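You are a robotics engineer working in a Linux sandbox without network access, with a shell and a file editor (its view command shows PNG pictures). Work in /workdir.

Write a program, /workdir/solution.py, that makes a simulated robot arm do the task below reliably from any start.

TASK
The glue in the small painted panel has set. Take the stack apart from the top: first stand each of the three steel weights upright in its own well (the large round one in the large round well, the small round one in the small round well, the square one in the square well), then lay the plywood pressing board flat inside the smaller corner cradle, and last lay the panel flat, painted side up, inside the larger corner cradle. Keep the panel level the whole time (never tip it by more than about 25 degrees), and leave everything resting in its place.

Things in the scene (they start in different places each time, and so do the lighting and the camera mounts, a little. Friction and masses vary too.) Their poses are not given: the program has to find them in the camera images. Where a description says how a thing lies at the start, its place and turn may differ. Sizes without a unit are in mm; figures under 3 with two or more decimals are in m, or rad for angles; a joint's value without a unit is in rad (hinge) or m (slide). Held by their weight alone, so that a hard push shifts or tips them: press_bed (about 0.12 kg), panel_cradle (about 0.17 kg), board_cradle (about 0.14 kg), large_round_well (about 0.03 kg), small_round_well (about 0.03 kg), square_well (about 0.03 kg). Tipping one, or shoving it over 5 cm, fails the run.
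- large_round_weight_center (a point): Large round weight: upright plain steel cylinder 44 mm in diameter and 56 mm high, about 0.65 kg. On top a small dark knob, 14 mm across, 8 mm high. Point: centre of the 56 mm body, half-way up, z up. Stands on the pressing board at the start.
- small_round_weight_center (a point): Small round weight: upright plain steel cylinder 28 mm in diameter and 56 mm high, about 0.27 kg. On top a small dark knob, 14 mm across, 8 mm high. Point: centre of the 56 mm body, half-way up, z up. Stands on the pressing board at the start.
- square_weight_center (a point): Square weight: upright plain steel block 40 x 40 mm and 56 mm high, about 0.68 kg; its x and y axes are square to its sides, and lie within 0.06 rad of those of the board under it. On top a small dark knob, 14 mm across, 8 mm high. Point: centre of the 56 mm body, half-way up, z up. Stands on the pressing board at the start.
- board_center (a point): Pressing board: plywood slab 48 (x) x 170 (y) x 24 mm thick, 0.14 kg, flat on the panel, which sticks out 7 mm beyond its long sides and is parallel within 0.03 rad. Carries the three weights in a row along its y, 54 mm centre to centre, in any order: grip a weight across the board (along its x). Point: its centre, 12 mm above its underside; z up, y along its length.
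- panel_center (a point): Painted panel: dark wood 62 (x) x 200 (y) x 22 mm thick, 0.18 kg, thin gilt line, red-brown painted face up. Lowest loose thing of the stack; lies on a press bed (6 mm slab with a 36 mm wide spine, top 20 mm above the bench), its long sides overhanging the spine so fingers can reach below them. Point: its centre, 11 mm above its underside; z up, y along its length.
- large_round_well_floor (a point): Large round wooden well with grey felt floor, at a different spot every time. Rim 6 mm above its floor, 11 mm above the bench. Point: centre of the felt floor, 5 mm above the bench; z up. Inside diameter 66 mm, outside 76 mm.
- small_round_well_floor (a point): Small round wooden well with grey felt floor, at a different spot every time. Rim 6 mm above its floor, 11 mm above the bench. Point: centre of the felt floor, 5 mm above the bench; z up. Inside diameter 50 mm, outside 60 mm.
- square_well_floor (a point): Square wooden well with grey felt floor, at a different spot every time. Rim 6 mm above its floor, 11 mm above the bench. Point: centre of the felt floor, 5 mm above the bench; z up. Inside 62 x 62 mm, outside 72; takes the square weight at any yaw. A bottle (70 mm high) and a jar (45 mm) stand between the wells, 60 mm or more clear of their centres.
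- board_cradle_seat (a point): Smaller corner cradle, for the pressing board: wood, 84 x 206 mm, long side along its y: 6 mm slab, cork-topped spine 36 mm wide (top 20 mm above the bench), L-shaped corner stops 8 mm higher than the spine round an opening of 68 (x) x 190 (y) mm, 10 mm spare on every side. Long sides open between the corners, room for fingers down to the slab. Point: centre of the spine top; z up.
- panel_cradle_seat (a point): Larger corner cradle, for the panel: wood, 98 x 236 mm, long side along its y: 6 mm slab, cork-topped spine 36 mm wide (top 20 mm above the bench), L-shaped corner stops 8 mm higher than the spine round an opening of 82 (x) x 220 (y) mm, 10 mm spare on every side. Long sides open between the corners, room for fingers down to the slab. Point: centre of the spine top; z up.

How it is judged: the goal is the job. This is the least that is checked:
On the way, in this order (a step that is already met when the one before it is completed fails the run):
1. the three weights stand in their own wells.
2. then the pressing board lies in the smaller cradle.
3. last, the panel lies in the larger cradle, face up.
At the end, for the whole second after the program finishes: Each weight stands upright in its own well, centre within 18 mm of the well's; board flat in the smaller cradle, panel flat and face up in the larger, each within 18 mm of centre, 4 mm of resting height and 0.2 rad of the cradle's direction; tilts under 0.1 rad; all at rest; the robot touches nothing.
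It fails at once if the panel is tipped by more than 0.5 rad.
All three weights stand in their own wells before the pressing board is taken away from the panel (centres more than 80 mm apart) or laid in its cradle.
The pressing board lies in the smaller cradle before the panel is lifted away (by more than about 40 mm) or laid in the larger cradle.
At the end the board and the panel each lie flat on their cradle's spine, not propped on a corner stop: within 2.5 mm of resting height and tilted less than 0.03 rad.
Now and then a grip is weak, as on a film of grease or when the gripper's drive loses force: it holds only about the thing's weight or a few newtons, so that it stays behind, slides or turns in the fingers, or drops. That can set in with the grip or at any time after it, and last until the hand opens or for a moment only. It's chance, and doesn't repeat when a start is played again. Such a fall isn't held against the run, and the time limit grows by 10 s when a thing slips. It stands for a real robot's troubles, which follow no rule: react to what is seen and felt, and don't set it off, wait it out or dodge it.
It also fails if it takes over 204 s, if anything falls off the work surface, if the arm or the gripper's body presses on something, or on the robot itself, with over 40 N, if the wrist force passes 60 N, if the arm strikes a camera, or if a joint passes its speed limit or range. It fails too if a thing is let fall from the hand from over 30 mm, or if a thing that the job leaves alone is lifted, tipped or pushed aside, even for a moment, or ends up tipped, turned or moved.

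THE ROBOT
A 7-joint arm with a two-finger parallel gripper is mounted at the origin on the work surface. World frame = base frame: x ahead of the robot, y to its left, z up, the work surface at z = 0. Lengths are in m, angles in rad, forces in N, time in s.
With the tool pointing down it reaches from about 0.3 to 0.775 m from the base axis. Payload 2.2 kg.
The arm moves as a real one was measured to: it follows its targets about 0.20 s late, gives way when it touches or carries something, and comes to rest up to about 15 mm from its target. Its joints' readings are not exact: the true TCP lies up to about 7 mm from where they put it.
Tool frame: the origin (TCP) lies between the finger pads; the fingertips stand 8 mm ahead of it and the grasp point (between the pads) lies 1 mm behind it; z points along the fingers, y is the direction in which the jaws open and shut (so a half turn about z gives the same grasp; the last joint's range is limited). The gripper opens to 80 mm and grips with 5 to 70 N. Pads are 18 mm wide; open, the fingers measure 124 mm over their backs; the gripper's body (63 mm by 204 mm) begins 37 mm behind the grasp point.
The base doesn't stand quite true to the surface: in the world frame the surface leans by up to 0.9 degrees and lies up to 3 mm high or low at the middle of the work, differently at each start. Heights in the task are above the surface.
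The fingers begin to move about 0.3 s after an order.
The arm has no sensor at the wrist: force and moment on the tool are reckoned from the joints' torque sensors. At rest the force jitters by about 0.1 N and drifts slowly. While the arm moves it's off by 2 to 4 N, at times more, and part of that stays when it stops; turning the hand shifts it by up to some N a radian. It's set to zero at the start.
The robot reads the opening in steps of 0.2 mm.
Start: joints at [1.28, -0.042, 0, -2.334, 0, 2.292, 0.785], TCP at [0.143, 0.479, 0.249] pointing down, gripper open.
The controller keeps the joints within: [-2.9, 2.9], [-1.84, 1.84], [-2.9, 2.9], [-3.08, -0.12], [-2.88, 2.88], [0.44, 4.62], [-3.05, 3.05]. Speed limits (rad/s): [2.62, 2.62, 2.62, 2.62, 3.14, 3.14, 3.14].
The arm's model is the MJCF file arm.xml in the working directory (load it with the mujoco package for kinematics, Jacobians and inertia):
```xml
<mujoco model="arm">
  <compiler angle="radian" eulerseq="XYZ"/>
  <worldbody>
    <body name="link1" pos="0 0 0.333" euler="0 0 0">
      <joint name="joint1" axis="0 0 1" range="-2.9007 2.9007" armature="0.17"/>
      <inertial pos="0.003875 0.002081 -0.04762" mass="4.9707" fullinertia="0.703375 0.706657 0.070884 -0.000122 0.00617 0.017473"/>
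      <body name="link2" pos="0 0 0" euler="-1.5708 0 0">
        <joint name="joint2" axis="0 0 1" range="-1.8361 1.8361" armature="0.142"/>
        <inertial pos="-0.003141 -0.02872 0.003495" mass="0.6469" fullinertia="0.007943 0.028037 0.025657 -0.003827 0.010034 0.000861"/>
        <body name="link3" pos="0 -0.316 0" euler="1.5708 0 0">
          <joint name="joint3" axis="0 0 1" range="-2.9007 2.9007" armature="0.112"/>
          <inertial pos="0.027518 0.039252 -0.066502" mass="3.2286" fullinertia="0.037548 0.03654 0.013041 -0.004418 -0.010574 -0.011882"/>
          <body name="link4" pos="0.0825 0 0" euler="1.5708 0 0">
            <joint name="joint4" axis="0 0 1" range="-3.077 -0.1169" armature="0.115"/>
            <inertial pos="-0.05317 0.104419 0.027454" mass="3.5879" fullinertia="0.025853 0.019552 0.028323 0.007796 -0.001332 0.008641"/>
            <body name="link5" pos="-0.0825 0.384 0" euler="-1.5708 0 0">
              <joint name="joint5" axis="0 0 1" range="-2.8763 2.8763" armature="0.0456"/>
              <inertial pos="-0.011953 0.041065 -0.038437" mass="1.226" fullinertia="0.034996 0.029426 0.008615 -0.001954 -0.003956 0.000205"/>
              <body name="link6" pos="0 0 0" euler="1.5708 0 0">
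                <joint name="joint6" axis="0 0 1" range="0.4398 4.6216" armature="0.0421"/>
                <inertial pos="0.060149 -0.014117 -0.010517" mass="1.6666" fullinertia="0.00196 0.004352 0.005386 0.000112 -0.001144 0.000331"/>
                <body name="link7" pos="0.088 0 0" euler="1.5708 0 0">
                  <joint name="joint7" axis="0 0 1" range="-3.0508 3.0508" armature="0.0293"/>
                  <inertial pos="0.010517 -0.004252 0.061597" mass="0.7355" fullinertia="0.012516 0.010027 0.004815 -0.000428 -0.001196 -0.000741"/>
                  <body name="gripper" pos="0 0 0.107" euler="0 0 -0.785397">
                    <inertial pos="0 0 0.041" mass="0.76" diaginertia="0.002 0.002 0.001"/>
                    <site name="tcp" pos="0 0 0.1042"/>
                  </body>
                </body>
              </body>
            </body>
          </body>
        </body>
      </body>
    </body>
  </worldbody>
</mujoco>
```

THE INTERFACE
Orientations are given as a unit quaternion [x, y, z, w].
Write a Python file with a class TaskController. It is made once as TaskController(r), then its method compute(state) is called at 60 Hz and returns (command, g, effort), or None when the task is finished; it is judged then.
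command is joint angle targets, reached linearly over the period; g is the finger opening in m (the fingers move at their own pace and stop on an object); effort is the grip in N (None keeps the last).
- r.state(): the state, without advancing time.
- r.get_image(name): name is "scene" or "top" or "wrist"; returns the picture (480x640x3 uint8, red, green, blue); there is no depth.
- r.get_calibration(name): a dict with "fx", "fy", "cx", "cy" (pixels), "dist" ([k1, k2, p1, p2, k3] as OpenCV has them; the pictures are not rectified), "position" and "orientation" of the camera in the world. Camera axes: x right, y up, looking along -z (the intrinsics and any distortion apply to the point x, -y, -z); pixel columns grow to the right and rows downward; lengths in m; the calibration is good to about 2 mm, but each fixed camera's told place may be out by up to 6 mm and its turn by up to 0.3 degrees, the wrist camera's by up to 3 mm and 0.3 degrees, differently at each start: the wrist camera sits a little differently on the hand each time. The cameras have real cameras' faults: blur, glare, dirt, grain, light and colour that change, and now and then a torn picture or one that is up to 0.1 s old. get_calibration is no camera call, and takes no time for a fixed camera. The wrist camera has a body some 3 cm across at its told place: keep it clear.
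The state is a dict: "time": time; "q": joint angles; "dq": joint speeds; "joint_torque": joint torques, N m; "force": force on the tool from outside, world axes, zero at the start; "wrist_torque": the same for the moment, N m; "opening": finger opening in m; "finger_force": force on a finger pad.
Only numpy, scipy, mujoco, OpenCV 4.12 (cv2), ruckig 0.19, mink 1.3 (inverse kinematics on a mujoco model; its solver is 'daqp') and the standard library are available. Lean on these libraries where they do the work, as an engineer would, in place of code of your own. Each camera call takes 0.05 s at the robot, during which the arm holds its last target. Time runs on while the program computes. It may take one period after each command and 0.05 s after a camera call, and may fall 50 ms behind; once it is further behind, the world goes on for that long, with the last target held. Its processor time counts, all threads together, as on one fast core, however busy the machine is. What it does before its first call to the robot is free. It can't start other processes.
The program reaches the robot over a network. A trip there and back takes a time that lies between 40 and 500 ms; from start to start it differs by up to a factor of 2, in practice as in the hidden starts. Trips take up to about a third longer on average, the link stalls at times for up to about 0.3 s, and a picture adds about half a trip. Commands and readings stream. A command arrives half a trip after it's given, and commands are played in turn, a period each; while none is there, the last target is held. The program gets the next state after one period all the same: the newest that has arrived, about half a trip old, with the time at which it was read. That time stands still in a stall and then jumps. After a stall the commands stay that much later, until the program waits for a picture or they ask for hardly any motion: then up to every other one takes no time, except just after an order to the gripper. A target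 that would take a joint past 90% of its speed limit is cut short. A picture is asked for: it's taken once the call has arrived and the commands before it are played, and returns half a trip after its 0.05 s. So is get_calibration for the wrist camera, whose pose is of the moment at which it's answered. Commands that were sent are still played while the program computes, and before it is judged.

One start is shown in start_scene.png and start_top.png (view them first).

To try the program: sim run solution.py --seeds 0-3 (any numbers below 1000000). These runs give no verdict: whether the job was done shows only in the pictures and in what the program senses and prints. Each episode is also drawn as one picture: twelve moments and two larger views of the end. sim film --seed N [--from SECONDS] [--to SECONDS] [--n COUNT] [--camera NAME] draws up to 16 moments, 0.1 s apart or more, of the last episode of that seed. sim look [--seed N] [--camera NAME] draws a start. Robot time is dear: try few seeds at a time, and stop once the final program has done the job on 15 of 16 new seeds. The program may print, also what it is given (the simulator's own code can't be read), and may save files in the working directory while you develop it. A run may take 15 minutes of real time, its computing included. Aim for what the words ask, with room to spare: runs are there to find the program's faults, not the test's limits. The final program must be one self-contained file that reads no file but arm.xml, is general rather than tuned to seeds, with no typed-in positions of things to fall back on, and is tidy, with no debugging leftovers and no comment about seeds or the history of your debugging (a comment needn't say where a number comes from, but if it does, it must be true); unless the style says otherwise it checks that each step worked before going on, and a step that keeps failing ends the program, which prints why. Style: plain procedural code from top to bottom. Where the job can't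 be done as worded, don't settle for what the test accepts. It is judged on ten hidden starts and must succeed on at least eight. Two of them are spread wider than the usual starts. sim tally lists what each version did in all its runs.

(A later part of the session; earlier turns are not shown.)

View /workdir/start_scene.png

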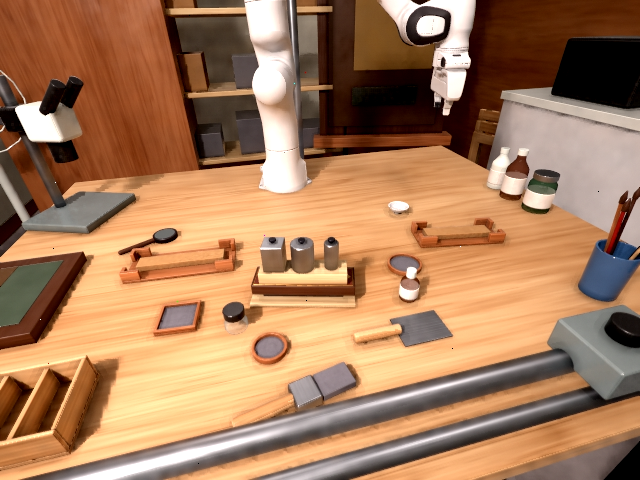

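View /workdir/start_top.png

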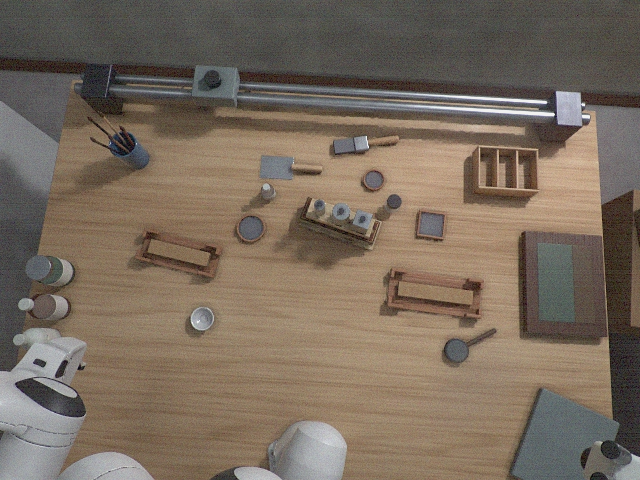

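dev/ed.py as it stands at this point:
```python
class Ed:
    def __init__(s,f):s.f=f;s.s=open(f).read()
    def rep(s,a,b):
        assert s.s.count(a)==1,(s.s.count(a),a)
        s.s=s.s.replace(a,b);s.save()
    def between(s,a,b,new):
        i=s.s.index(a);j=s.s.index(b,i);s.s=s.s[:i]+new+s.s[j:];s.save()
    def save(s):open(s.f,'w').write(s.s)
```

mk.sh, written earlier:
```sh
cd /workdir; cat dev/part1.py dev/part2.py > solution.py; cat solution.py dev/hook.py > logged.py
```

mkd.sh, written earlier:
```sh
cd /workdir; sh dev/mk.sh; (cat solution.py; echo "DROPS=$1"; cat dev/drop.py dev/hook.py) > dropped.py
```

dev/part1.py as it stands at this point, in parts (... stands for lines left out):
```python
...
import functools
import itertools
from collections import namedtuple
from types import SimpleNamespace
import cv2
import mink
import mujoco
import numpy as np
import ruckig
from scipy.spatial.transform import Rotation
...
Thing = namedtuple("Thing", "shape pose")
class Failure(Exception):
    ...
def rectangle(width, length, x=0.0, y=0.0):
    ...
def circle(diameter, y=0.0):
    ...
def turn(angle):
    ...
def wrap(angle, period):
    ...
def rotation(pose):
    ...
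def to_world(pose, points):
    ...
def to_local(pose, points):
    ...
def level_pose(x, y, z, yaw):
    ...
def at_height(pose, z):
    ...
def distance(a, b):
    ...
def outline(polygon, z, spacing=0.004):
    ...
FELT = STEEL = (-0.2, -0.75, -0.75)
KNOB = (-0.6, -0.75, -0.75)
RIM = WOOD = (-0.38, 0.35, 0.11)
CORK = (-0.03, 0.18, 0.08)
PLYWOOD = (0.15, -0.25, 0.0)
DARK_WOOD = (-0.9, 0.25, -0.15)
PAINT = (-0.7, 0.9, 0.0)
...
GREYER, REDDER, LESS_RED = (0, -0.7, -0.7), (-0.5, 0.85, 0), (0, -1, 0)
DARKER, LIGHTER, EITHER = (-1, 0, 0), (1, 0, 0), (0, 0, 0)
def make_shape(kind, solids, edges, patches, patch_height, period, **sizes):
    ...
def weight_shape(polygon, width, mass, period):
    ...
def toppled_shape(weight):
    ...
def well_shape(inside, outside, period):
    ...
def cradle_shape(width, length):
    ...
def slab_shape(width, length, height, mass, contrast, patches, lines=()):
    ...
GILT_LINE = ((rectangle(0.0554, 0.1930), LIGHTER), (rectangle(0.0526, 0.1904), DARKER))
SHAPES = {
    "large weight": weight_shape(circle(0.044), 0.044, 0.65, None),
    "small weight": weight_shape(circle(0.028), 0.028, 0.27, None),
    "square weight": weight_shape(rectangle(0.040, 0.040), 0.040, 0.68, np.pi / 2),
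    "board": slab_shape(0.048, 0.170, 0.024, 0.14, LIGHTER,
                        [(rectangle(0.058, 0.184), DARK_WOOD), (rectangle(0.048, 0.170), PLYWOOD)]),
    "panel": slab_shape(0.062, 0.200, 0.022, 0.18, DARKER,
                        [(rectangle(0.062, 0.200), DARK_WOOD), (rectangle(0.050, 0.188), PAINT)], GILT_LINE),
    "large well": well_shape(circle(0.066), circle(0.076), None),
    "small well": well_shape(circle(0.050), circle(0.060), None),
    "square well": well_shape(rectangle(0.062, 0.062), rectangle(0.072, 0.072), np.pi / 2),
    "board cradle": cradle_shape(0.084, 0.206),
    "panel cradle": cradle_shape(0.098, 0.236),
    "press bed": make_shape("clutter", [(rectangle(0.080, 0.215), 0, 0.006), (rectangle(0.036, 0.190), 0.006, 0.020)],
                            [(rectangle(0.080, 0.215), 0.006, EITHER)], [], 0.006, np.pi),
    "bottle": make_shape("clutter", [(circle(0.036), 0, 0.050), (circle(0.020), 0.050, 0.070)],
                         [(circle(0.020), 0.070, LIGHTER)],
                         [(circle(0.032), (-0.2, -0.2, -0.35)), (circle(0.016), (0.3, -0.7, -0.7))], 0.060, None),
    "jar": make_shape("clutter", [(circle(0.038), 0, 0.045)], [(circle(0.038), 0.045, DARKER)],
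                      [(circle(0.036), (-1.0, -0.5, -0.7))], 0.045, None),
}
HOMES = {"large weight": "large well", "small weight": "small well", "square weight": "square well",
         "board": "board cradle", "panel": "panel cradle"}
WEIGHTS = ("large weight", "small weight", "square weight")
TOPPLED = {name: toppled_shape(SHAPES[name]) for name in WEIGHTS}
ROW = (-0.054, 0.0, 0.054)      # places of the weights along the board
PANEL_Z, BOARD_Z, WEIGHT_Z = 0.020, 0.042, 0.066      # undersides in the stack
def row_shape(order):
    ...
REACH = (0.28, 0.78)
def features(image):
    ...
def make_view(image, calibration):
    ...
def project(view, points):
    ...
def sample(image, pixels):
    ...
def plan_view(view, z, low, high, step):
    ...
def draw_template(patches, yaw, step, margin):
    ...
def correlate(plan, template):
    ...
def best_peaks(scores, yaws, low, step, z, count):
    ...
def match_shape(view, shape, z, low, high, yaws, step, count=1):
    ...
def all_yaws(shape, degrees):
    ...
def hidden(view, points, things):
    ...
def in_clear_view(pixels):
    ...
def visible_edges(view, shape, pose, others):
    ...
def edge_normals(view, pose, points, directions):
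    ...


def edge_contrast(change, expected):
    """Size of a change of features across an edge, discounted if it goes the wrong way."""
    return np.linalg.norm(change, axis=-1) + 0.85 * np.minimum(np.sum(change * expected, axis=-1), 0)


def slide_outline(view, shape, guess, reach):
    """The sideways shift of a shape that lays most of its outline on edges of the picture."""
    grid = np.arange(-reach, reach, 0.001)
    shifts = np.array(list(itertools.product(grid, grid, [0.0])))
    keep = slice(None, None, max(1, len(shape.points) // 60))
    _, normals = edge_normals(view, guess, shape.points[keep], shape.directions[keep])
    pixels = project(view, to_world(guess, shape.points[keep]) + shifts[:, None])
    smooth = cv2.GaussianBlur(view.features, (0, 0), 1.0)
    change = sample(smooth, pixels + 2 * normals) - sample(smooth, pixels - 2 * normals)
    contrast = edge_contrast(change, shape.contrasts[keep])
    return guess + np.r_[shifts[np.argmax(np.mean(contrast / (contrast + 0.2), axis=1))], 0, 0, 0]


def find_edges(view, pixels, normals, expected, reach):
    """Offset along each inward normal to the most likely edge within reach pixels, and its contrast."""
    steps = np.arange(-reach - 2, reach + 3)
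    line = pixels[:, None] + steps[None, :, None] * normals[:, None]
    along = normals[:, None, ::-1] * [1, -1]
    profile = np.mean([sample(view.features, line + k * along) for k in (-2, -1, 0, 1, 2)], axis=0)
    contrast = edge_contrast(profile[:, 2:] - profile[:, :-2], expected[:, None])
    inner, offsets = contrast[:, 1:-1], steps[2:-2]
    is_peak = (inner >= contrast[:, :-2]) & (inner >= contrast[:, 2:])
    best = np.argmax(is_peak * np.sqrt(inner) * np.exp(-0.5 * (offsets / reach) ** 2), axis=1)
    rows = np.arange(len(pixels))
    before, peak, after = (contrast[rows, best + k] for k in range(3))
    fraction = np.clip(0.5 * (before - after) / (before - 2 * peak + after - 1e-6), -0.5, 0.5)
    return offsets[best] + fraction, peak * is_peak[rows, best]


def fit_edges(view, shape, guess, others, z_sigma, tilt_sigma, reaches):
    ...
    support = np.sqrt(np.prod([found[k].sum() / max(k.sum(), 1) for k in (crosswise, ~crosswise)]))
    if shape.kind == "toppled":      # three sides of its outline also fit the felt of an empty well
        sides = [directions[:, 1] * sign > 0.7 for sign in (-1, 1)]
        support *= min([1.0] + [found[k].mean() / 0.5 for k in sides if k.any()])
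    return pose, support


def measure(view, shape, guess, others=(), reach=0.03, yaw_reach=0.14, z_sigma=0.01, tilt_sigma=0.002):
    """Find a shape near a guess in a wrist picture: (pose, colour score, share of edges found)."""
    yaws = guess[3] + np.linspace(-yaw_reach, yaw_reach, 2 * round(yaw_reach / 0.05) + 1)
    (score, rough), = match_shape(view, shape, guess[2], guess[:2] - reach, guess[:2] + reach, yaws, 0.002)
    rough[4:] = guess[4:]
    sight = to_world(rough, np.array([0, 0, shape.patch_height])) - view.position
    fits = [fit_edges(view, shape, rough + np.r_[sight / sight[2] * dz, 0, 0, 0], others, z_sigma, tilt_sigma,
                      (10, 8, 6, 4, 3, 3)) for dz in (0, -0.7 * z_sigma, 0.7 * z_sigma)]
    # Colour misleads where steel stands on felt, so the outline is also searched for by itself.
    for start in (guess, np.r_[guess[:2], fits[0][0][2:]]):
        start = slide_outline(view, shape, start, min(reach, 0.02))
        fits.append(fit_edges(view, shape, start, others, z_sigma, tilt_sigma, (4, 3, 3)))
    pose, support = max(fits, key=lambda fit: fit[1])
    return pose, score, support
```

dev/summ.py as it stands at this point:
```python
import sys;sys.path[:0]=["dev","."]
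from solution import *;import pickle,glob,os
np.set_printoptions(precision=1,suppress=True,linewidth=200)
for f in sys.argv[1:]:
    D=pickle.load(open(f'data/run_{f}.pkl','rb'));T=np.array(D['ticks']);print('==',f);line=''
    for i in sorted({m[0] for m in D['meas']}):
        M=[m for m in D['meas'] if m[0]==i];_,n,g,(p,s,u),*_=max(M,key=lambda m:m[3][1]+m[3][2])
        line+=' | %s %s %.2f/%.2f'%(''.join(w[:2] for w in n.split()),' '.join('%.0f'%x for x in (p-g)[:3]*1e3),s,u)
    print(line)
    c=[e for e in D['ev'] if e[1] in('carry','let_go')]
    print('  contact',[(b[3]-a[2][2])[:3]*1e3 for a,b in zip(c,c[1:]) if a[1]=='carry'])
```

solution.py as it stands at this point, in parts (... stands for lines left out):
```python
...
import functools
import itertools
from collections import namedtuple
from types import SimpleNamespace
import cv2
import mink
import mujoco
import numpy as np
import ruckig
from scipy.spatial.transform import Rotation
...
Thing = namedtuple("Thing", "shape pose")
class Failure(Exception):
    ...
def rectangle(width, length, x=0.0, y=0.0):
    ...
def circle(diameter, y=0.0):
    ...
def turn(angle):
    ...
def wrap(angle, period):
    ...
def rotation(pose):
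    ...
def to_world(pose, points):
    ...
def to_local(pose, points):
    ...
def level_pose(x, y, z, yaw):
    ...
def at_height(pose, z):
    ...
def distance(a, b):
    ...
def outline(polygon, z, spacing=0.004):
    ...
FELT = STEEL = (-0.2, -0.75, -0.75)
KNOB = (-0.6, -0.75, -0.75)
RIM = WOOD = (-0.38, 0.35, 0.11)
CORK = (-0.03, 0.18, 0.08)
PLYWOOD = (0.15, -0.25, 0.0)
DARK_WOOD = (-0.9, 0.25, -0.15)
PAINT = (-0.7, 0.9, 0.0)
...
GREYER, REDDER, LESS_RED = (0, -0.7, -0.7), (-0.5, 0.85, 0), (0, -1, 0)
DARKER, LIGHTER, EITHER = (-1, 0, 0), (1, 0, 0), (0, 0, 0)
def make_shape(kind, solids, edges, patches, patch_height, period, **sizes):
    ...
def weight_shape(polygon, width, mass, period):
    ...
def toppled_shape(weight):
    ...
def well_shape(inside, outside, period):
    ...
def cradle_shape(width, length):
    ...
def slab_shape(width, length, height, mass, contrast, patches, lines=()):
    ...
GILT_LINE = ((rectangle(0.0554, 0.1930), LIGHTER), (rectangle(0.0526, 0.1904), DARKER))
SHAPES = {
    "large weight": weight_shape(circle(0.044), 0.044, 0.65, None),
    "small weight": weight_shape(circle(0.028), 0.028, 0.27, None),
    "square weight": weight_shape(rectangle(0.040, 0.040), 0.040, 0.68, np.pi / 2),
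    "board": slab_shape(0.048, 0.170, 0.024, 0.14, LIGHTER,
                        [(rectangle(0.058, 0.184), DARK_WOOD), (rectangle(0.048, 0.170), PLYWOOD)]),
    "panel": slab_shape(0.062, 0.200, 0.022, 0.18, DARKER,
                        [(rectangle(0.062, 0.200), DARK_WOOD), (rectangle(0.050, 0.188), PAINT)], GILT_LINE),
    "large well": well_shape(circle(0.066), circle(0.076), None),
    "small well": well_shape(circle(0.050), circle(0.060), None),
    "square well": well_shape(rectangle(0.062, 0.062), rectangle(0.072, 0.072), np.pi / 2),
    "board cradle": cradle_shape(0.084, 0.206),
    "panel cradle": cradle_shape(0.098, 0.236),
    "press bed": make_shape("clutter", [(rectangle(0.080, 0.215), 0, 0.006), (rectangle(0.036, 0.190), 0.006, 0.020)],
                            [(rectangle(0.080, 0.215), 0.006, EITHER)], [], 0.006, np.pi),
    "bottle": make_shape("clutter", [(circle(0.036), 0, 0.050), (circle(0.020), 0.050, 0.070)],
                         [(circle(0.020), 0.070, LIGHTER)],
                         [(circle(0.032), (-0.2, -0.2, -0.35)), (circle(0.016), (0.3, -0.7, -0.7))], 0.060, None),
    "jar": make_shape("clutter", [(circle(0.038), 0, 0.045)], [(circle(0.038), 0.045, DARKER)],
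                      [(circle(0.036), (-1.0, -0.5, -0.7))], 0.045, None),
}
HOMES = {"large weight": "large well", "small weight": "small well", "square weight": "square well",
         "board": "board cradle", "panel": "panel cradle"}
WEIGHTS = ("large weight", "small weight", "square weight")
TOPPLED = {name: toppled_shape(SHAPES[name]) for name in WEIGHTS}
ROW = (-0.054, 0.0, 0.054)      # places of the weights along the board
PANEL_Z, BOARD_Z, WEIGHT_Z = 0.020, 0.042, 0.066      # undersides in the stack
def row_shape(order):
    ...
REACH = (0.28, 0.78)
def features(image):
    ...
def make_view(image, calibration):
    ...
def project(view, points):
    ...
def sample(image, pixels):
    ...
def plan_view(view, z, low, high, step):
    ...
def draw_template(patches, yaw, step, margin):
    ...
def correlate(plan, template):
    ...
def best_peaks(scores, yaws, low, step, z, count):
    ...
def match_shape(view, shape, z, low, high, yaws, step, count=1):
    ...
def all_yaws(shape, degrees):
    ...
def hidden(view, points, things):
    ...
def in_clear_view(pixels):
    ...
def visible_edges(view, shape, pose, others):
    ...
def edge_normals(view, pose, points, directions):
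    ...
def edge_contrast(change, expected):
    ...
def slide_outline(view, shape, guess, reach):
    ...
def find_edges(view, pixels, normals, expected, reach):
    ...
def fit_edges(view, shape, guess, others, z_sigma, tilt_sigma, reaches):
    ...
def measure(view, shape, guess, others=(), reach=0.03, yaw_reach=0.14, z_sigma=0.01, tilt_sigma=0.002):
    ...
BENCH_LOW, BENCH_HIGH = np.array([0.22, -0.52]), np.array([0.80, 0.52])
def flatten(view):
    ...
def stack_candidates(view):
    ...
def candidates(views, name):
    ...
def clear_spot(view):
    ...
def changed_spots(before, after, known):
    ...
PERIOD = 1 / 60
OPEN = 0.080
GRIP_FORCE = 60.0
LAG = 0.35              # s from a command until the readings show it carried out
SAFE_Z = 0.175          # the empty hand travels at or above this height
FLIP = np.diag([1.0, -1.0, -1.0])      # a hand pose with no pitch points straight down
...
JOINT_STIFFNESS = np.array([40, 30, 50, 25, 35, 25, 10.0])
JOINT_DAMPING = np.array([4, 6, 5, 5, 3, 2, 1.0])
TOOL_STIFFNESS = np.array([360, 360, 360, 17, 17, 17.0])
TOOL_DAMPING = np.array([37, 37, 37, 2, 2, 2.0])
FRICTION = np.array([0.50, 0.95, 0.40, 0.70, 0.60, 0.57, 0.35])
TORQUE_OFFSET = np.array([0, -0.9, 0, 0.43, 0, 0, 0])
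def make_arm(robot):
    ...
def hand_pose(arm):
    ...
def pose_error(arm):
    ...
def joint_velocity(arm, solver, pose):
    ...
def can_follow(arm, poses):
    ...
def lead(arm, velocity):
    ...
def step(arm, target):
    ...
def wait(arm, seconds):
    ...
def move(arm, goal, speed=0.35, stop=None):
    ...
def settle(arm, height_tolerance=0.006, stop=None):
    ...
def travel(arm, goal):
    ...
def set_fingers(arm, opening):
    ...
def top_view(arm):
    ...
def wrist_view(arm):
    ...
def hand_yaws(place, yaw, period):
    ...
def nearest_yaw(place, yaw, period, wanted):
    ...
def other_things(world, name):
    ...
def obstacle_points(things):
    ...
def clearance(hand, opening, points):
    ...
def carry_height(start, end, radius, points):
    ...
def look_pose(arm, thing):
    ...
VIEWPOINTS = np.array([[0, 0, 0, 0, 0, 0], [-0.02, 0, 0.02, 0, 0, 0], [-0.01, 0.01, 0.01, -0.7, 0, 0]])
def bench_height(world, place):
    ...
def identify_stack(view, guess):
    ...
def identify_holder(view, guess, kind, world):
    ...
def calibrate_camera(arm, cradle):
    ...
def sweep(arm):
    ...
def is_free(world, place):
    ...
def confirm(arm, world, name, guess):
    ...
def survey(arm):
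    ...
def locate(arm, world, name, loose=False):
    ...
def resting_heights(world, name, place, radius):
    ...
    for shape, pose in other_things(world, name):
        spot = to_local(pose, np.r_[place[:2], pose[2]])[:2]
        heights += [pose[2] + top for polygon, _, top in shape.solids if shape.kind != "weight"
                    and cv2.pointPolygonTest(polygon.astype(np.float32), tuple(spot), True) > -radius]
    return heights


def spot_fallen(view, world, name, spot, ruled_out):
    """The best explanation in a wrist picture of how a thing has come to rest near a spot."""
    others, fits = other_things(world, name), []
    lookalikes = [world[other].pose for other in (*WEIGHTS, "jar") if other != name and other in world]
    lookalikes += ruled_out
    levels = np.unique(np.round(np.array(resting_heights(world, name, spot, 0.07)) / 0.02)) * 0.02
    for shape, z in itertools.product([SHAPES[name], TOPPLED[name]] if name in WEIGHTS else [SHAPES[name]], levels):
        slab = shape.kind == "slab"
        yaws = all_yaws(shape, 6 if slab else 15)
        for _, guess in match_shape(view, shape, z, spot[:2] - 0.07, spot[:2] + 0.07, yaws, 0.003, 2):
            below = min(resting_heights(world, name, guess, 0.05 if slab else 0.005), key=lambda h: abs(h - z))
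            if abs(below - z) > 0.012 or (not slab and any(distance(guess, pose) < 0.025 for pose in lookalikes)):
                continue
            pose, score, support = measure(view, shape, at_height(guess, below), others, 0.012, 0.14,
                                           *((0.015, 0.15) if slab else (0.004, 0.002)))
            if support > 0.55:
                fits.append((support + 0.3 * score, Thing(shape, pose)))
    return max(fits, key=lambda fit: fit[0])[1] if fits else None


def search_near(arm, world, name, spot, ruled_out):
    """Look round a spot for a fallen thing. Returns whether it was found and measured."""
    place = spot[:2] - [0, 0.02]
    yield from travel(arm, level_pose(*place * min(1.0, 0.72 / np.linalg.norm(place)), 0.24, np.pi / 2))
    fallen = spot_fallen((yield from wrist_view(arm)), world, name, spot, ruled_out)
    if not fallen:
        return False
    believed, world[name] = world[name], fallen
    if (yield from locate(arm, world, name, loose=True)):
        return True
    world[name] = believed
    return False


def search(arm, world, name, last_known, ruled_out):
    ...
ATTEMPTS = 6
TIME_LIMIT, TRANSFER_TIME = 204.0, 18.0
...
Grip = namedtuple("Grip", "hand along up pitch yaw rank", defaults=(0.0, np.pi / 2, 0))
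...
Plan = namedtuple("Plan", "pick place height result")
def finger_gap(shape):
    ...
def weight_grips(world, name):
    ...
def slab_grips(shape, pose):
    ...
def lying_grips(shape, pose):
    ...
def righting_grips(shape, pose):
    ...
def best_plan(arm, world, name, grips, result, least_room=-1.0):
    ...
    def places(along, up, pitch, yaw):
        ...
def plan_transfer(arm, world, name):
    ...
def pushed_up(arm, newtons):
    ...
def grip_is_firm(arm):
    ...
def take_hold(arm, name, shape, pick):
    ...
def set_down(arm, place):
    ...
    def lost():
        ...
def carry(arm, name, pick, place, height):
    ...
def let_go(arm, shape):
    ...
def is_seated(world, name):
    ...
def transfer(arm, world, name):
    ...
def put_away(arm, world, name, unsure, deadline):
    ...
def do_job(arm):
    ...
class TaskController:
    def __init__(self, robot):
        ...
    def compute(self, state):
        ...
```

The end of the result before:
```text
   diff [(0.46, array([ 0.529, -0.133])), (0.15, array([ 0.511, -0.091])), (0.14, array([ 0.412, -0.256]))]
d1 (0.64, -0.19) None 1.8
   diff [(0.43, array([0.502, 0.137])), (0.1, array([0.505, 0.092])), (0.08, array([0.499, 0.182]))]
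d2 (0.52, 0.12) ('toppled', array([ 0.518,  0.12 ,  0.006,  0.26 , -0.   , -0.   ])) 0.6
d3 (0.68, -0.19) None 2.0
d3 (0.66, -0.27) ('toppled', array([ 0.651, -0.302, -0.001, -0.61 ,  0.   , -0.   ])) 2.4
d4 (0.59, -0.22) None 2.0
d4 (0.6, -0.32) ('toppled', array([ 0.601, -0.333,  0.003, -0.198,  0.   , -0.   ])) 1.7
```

```bash
cd /workdir; sh dev/mkd.sh "{'square weight':(.85,None,0)}"; cp dropped.py droppedA.py; sh dev/mkd.sh "{'large weight':('lift',None,0),'panel':(.6,None,0)}"; (sim run droppedA.py --seeds 3 > dev/o1.txt &  sim run dropped.py --seeds 4 > dev/o2.txt; wait); cat dev/o1.txt dev/o2.txt; cp data/run_70333.pkl data/run_d5.pkl; cp data/run_76015.pkl data/run_d6.pkl
```

```text
seed 3: ran (170.94 s, 11.48 s of it while the program computed)
  peaks (forces smoothed over 0.04 s; joint_speed as a share of its limit): {'wrist_N': 9.7, 'joint_speed': 0.55}
  printed:
    data/run_70333.pkl
    the square weight slipped out of the fingers
     87.8 s: the square weight rests in the square well
    103.8 s: the small weight rests in the small well
    132.5 s: the large weight rests in the large well
    147.4 s: the board rests in the board cradle
    169.1 s: the panel rests in the panel cradle
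    done
    camera shift [ 0.1 -0.2] wall 450
seed 3 drawn, picture: /workdir/pics/film_35_3.png
1 run
seed 4: ran (131.25 s, 16.64 s of it while the program computed)
  peaks (forces smoothed over 0.04 s; joint_speed as a share of its limit): {'wrist_N': 9.82, 'joint_speed': 0.56}
  printed:
    data/run_76015.pkl
     41.5 s: the square weight rests in the square well
    the grip on the large weight has weakened; putting it back
     67.9 s: the large weight rests in the large well
     86.2 s: the small weight rests in the small well
    101.2 s: the board rests in the board cradle
    the panel slipped out of the fingers
    stopped: cannot find the panel
    camera shift [ 0.2 -0. ] wall 391
seed 4 drawn, picture: /workdir/pics/film_36_4.png
1 run
```

```bash
cd /workdir; python dev/show.py d5 104 170 | cut -c1-200; cp pics/p.png pics/p1.png; cp pics/m.png pics/w.png; python dev/show.py d6 100 140 | cut -c1-260
```

View /workdir/pics/film_36_4.png

View /workdir/pics/m.png

View /workdir/pics/p1.png

```text
17 106.2 large weight   [457.  250.7  66.7  -0.    0.   -0. ] d [-0.8  1.4 -0.2 94.8] 0.70 0.84 
18 118.9 large weight   [664.1 193.6   4.7   0.   -0.    0. ] d [ 2.  -1.7  0.1  0. ] 0.49 0.73 
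19 120.4 large well     [662.3 195.5  -0.3  -0.   -0.    0. ] d [ 0.1  0.1  0.1 -0. ] 0.73 0.90 
20 132.5 large weight   [664.3 195.1   4.8  -0.   -0.    0. ] d [ 2.  -0.4  0.1  0. ] 0.49 0.89 
21 134.5 board          [ 454.9  196.2   45.  -100.4    0.    -0. ] d [ 2.2  0.6  2.1 -5.6] 0.57 0.94 
22 147.4 board          [551.5 -90.1  23.6   0.   -0.2  -0.2] d [-0.1 -1.4  0.6 -0.5] 0.57 1.00 
23 149.7 panel          [ 455.8  199.9   21.7 -127.1   -0.    -0.1] d [  3.1   4.3   0.8 -32.3] 0.84 0.98 
24 152.7 panel cradle   [ 507.7 -356.1    1.6 -144.8   -0.4   -0.3] d [-0.5 -0.6 -0.1 -1.6] 0.60 0.91 
25 169.1 panel          [ 506.6 -357.3   21.8 -147.6   -0.5   -0.5] d [-1.1 -1.2  0.2 -2.8] 0.49 0.91 
106.2 take_hold ['large weight', array([ 457. ,  250.7,  105.7, 1476. ,    0. ,    0. ])] hand [ 457.6  249.9  200.4 1566.5   -4.9    2.3]
109.5 carry ['large weight', array([ 457. ,  250.7,  105.7, 1476. ,    0. ,    0. ]), array([ 659.8,  194.7,   43.6, 1570.8,    0. ,    0. ])] hand [ 456.7  250.3  105.4 1475.4   -2.4    5.5]
115.7 let_go [] hand [ 662.2  195.6   52.3 1568.9   -5.8   -1.9]
120.4 take_hold ['large weight', array([ 664.1,  193.6,   43.7, 1570.8,    0. ,    0. ])] hand [ 663.3  158.2  174.4 1566.5   -6.6    1.1]
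124.0 carry ['large weight', array([ 664.1,  193.6,   43.7, 1570.8,    0. ,    0. ]), array([ 659.9,  194.8,   43.7, 1570.8,    0. ,    0. ])] hand [ 664.9  194.3   44.8 1571.5   -6.4    3.5]
129.5 let_go [] hand [ 662.9  195.7   44.7 1571.7   -8.6   -4.3]
134.5 take_hold ['board', array([ 454.9,  196.2,   60. , 1470.4,    0. ,    0. ])] hand [ 452.7  204.2  233.1 1477.1   -5.1    1.4]
138.1 carry ['board', array([ 454.9,  196.2,   60. , 1470.4,    0. ,    0. ]), array([ 549.1,  -88.3,   38. , 1571.3,    0. ,    0. ])] hand [ 455.3  196.8   60.4 1467.2   -2.8    4.6]
144.2 let_go [] hand [ 550.2  -88.3   38.8 1569.2   -3.2   -0.2]
152.7 take_hold ['panel', array([ 455.8,  199.9,   34.7, 1443.7,    0.1,   -0. ])] hand [ 512.7 -345.8  185.5 1428.2   -4.6   -3.2]
158.4 carry ['panel', array([ 455.8,  199.9,   34.7, 1443.7,    0.1,   -0. ]), array([ 505.6, -354.6,   34.6, 1426. ,    0. ,    0. ])] hand [ 456.3  200.    35.1 1440.6   -2.6    5.3]
165.8 let_go [] hand [ 506.5 -355.3   34.4 1422.9   -3.5   -0.7]
18 101.2 board          [ 427.7 -288.2   27.    -7.9    0.    -0.5] d [-1.6 -0.7  1.1  4.1] 0.53 1.00 
19 103.7 panel          [ 474.5   73.1   23.7 -138.8  -13.3  -15.6] d [ 0.4 -2.3 -3.  -2.3] 0.80 1.00 
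21 118.6 panel          [ 514.1  283.5   36.7 -259.9   43.8  -26.6] d [  4.3  -2.3  13.1 159. ] 0.38 0.31 0.35/0.24 0.29/0.23 0.38/0.31 0.32/0.24
22 121.3 panel          [ 524.9  435.7   44.1 -139.5    2.4  -25.1] d [ 0.5 14.3 20.6 69.9] 0.43 0.24 0.40/0.18 0.37/0.12 0.43/0.24 0.37/0.13
23 123.8 panel          [ 518.9  324.5   31.9 -296.8   -2.4   18.6] d [ 9.1 -6.3  0.4 17.3] 0.40 0.07 0.38/0.08 0.33/0.04 0.39/0.08 0.33/0.04 0.40/0.07 0.33/0.05
24 127.5 panel          [  492.2  -163.5    31.7 -1448.7   157.8   -25.3] d [ 3.4  3.7 -2.3 17.3] 0.31 0.23 0.35/0.12 0.32/0.04 0.33/0.11 0.30/0.05 0.32/0.11 0.31/0.23 0.30/0.07
103.7 take_hold ['panel', array([ 474.4,   73.3,   36.7, 1432. ,   15.6,  -13.3])] hand [ 476.6   81.5  214.2 1437.3    6.8   -3.9]
107.5 carry ['panel', array([ 474.4,   73.3,   36.7, 1432. ,   15.6,  -13.3]), array([ 530.2,  404. ,   36.5, 1435.5,    0. ,    0. ])] hand [ 474.8   73.9   37.  1430.8   11.5   -8.8]
111.4 let_go [] hand [ 531.1  402.2  116.2 1441.2    5.8   -1.5]
```

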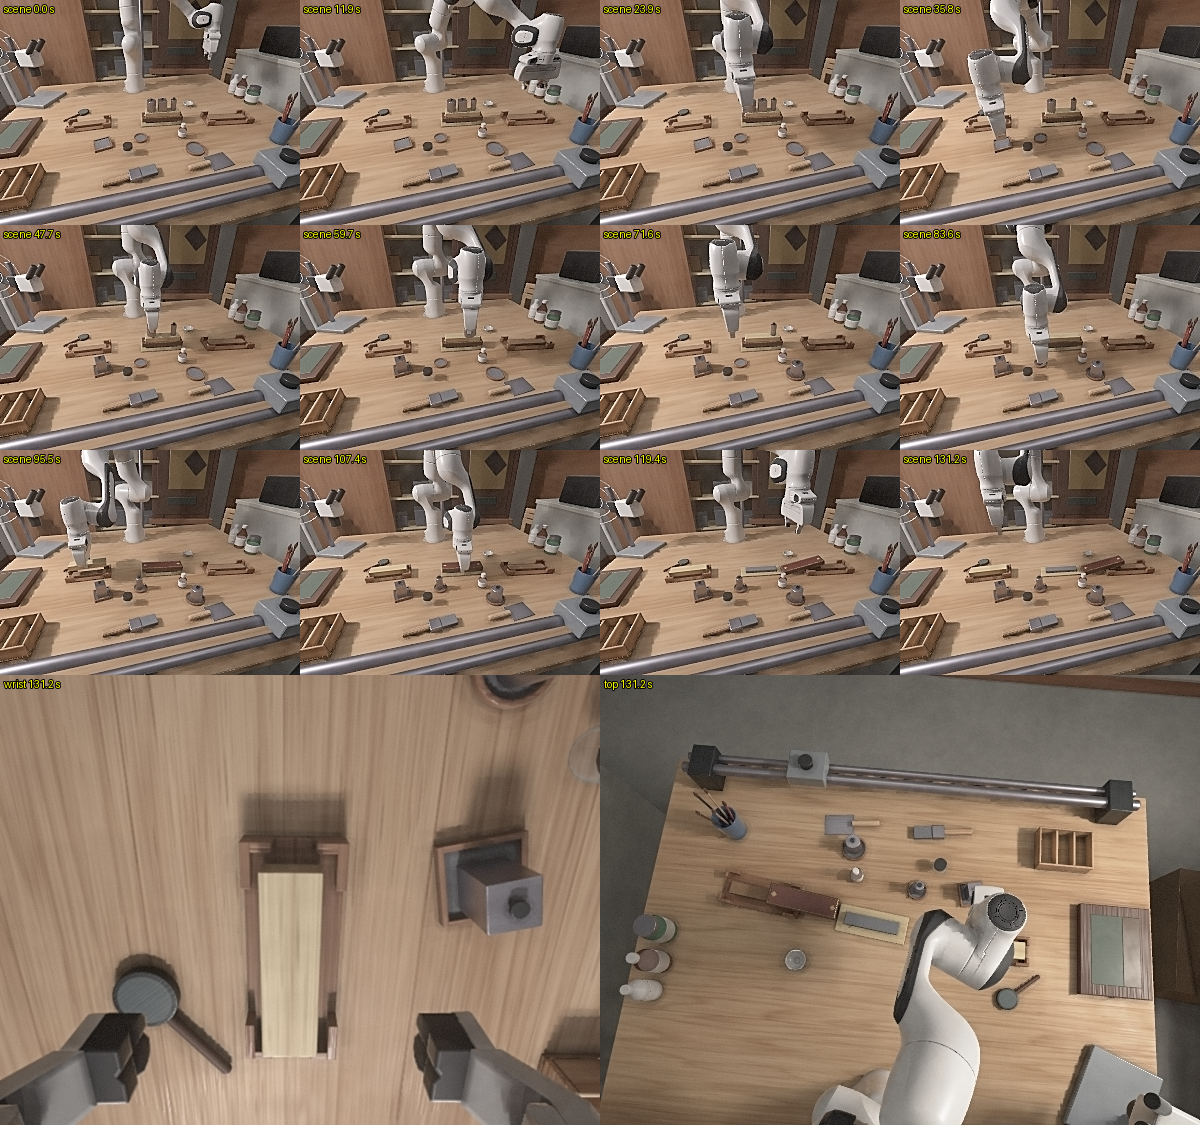

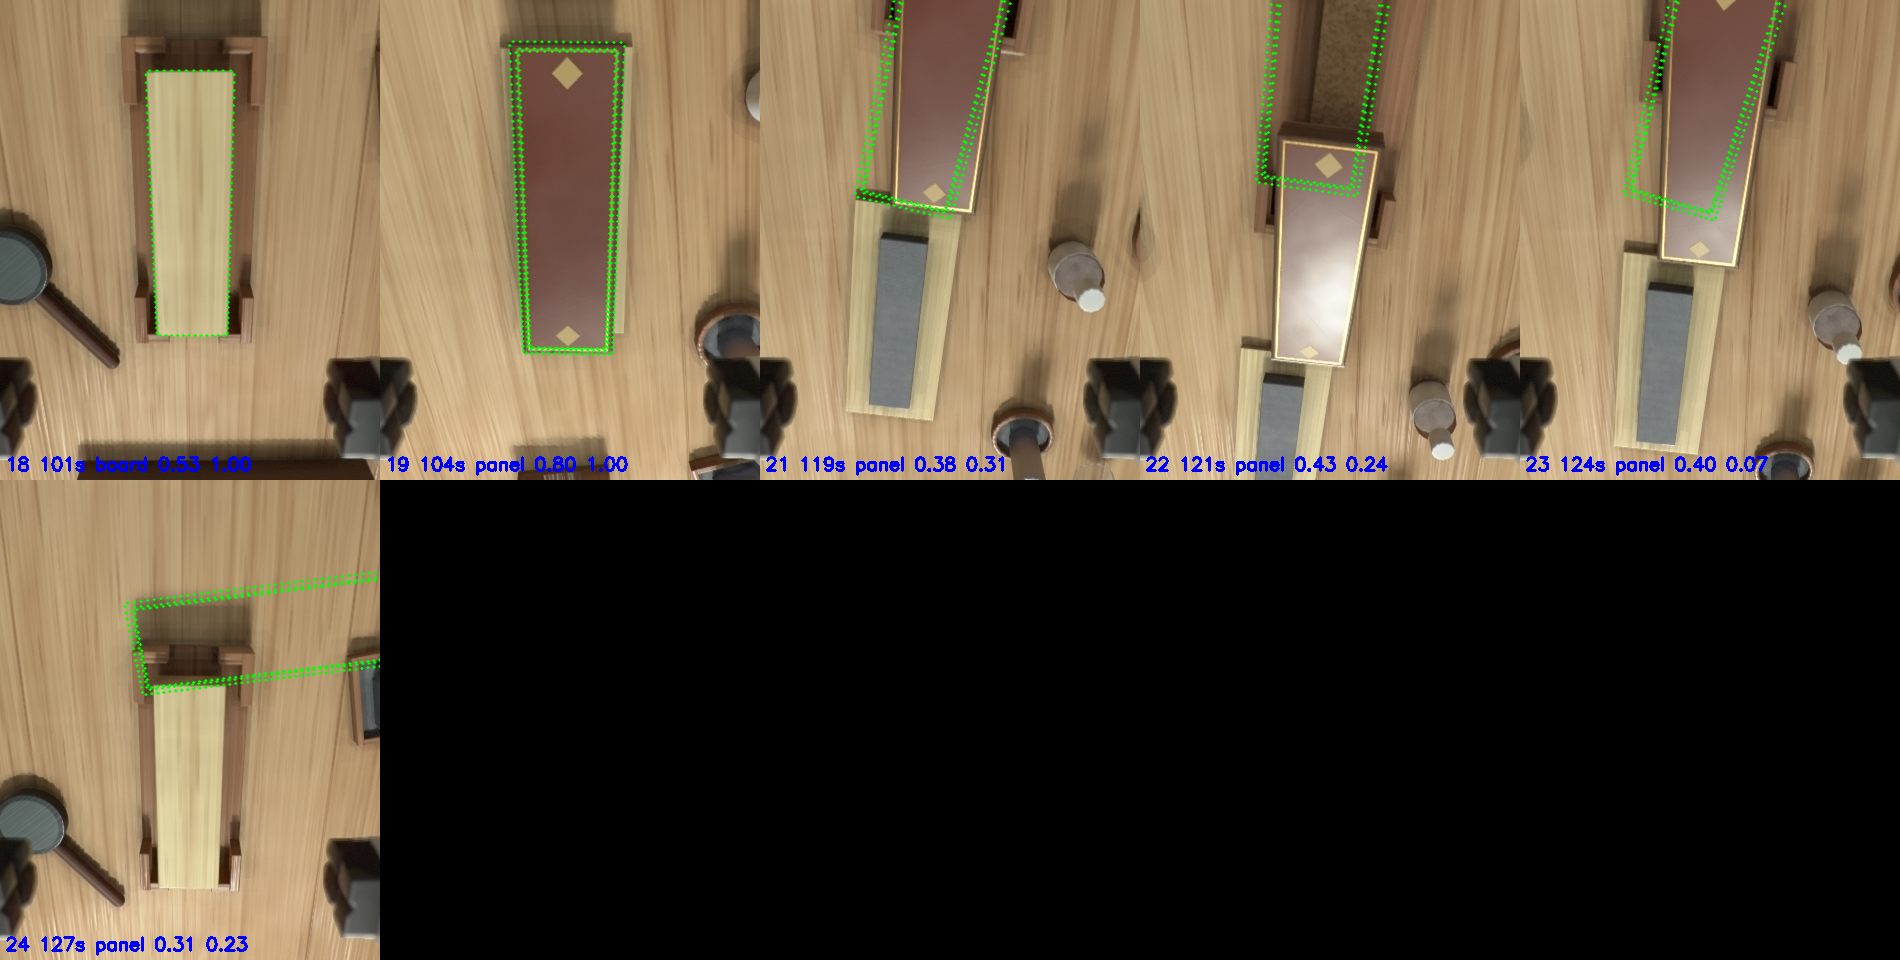

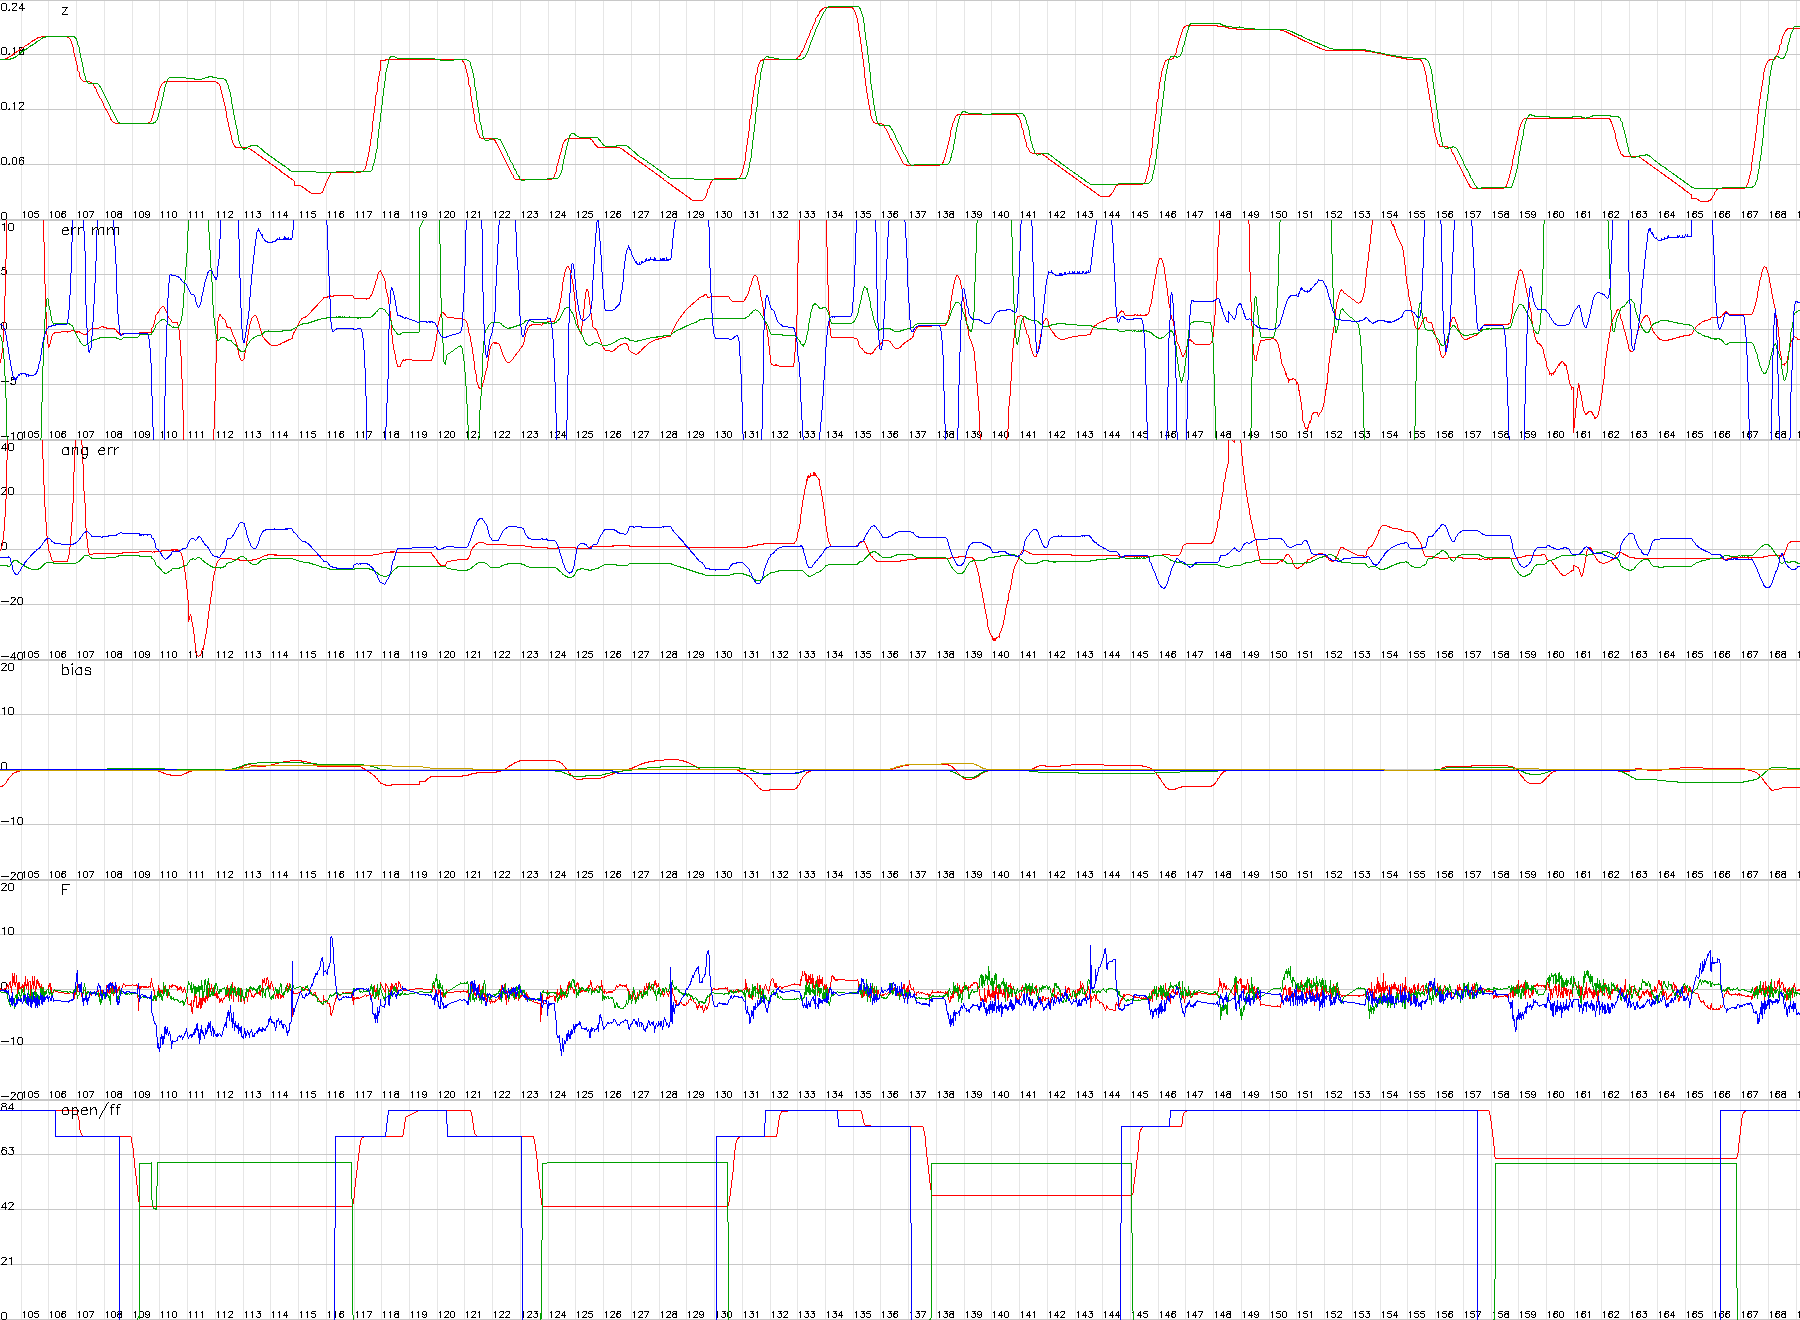

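```bash
cd /workdir; python - <<'E'
import sys;sys.path.insert(0,'dev')
from ed import Ed
e=Ed('dev/part1.py')
e.between("def slide_outline","def find_edges",'''def slide_outline(view, shape, guess, reach, step=0.001):
    """The sideways shift of a shape that lays most of its outline on edges of the picture: (score, pose)."""
    grid = np.arange(-reach, reach, step)
    shifts = np.array(list(itertools.product(grid, grid, [0.0])))
    keep = slice(None, None, max(1, len(shape.points) // 60))
    _, normals = edge_normals(view, guess, shape.points[keep], shape.directions[keep])
    pixels = project(view, to_world(guess, shape.points[keep]) + shifts[:, None])
    blur = 0.5 + 500 * step
    smooth = cv2.GaussianBlur(view.features, (0, 0), blur)
    change = sample(smooth, pixels + 2 * blur * normals) - sample(smooth, pixels - 2 * blur * normals)
    contrast = edge_contrast(change, shape.contrasts[keep])
    scores = np.mean(contrast / (contrast + 0.2), axis=1)
    return scores.max(), guess + np.r_[shifts[scores.argmax()], 0, 0, 0]


''')
e.rep("        start = slide_outline(","        _, start = slide_outline(")
e.rep('''    sight = to_world(rough, np.array([0, 0, shape.patch_height])) - view.position
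    fits = [fit_edges(view, shape, rough + np.r_[sight / sight[2] * dz, 0, 0, 0], others, z_sigma, tilt_sigma,
''','''    fits = [fit_edges(view, shape, along_sight(view, shape, rough, dz), others, z_sigma, tilt_sigma,
''')
e.rep("def measure(",'''def along_sight(view, shape, pose, dz):
    """The pose raised by dz, moved so that it stays at the same place in the picture."""
    sight = to_world(pose, np.array([0, 0, shape.patch_height])) - view.position
    return pose + np.r_[sight / sight[2] * dz, 0, 0, 0]


def measure(''')
e.s+='''

def measure_leaning(view, shape, guess, others):
    """Find a slab that may lean on other things near a rough guess: (pose, share of edges found)."""
    rim = make_shape("slab", shape.solids, shape.edges[:1], shape.patches, shape.height, shape.period)
    starts = [along_sight(view, shape, guess, dz) + [0, 0, 0, yaw, 0, roll] for dz, yaw, roll in itertools.product(
        (-0.02, 0.005, 0.03), (-0.16, -0.08, 0, 0.08, 0.16), (-0.3, -0.15, 0, 0.15, 0.3))]
    slid = sorted((slide_outline(view, rim, start, 0.045, 0.004) for start in starts), key=lambda s: -s[0])
    fits = [fit_edges(view, rim, start, others, 0.02, 0.15, (10, 8, 6, 4)) for _, start in slid[:8]]
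    fits = [fit_edges(view, shape, start, others, 0.02, 0.15, (6, 4, 3, 3)) for start, _ in fits]
    return max(fits, key=lambda fit: fit[1])
''';e.save()
e=Ed('dev/part2.py')
e.between("def spot_fallen","def search_near",'''def spot_slab(view, world, name, spot):
    """How the board or the panel has come to rest near a spot, or None."""
    shape, z = SHAPES[name], bench_height(world, spot) + 0.02
    for _, guess in match_shape(view, shape, z, spot[:2] - 0.08, spot[:2] + 0.08, all_yaws(shape, 6), 0.003, 3):
        pose, support = measure_leaning(view, shape, guess, other_things(world, name))
        if support > 0.7:
            return Thing(shape, pose)
    return None


def spot_weight(view, world, name, spot, ruled_out):
    """How a weight has come to rest near a spot, upright or on its side, or None."""
    lookalikes = [world[other].pose for other in (*WEIGHTS, "jar") if other != name and other in world] + ruled_out
    levels = np.unique(np.round(np.array(resting_heights(world, name, spot, 0.07)) / 0.02)) * 0.02
    fits = []
    for shape, z in itertools.product((SHAPES[name], TOPPLED[name]), levels):
        for _, guess in match_shape(view, shape, z, spot[:2] - 0.07, spot[:2] + 0.07, all_yaws(shape, 15), 0.003, 2):
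            below = min(resting_heights(world, name, guess, 0.005), key=lambda height: abs(height - z))
            if abs(below - z) > 0.012 or any(distance(guess, pose) < 0.025 for pose in lookalikes):
                continue
            pose, score, support = measure(view, shape, at_height(guess, below), other_things(world, name),
                                           reach=0.012, z_sigma=0.004)
            if support > 0.55:
                fits.append((support + 0.3 * score, Thing(shape, pose)))
    return max(fits, key=lambda fit: fit[0])[1] if fits else None


''')
e.between("    place = spot[:2] - [0, 0.02]","    if not fallen",'''    ahead, z = (0.02, 0.24) if name in WEIGHTS else (-0.06, 0.30)
    place = spot[:2] - [0, ahead]
    yield from travel(arm, level_pose(*place * min(1.0, 0.70 / np.linalg.norm(place)), z, np.pi / 2))
    view = yield from wrist_view(arm)
    fallen = spot_weight(view, world, name, spot, ruled_out) if name in WEIGHTS else spot_slab(view, world, name, spot)
''')
E
sh dev/mk.sh
cat > dev/t6.py <<'E'
import sys;sys.path[:0]=['.','dev']
from solution import *;import pickle,time
np.set_printoptions(precision=3,suppress=True,linewidth=200)
for f,n,ids,spot in (('d6','panel',(21,22,23,24),(.51,.28)),('d2','board',(26,27),(.43,.0))):
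    D=pickle.load(open(f'data/run_{f}.pkl','rb'));W=[e for e in D['ev'] if e[1]=='locate' and e[2][1]==n][0][2][0];W={k:Thing(SHAPES[k],t.pose) for k,t in W.items()}
    for i in ids:
        t=time.time();r=spot_slab(make_view(*D['views'][i][:2]),W,n,level_pose(*(spot if i!=24 else (.43,-.28)),0,0));print(f,i,r and r.pose,'%.1f'%(time.time()-t))
E
OMP_NUM_THREADS=1 python dev/t6.py
```

```text
d6 21 [ 0.517  0.274  0.026 -0.105  0.001  0.221] 3.7
d6 22 None 4.3
d6 23 None 3.9
d6 24 None 4.1
d2 26 [ 0.431  0.012  0.01   0.005  0.001 -0.129] 1.8
d2 27 [ 0.437  0.018  0.024  0.062 -0.246 -0.211] 1.7
```

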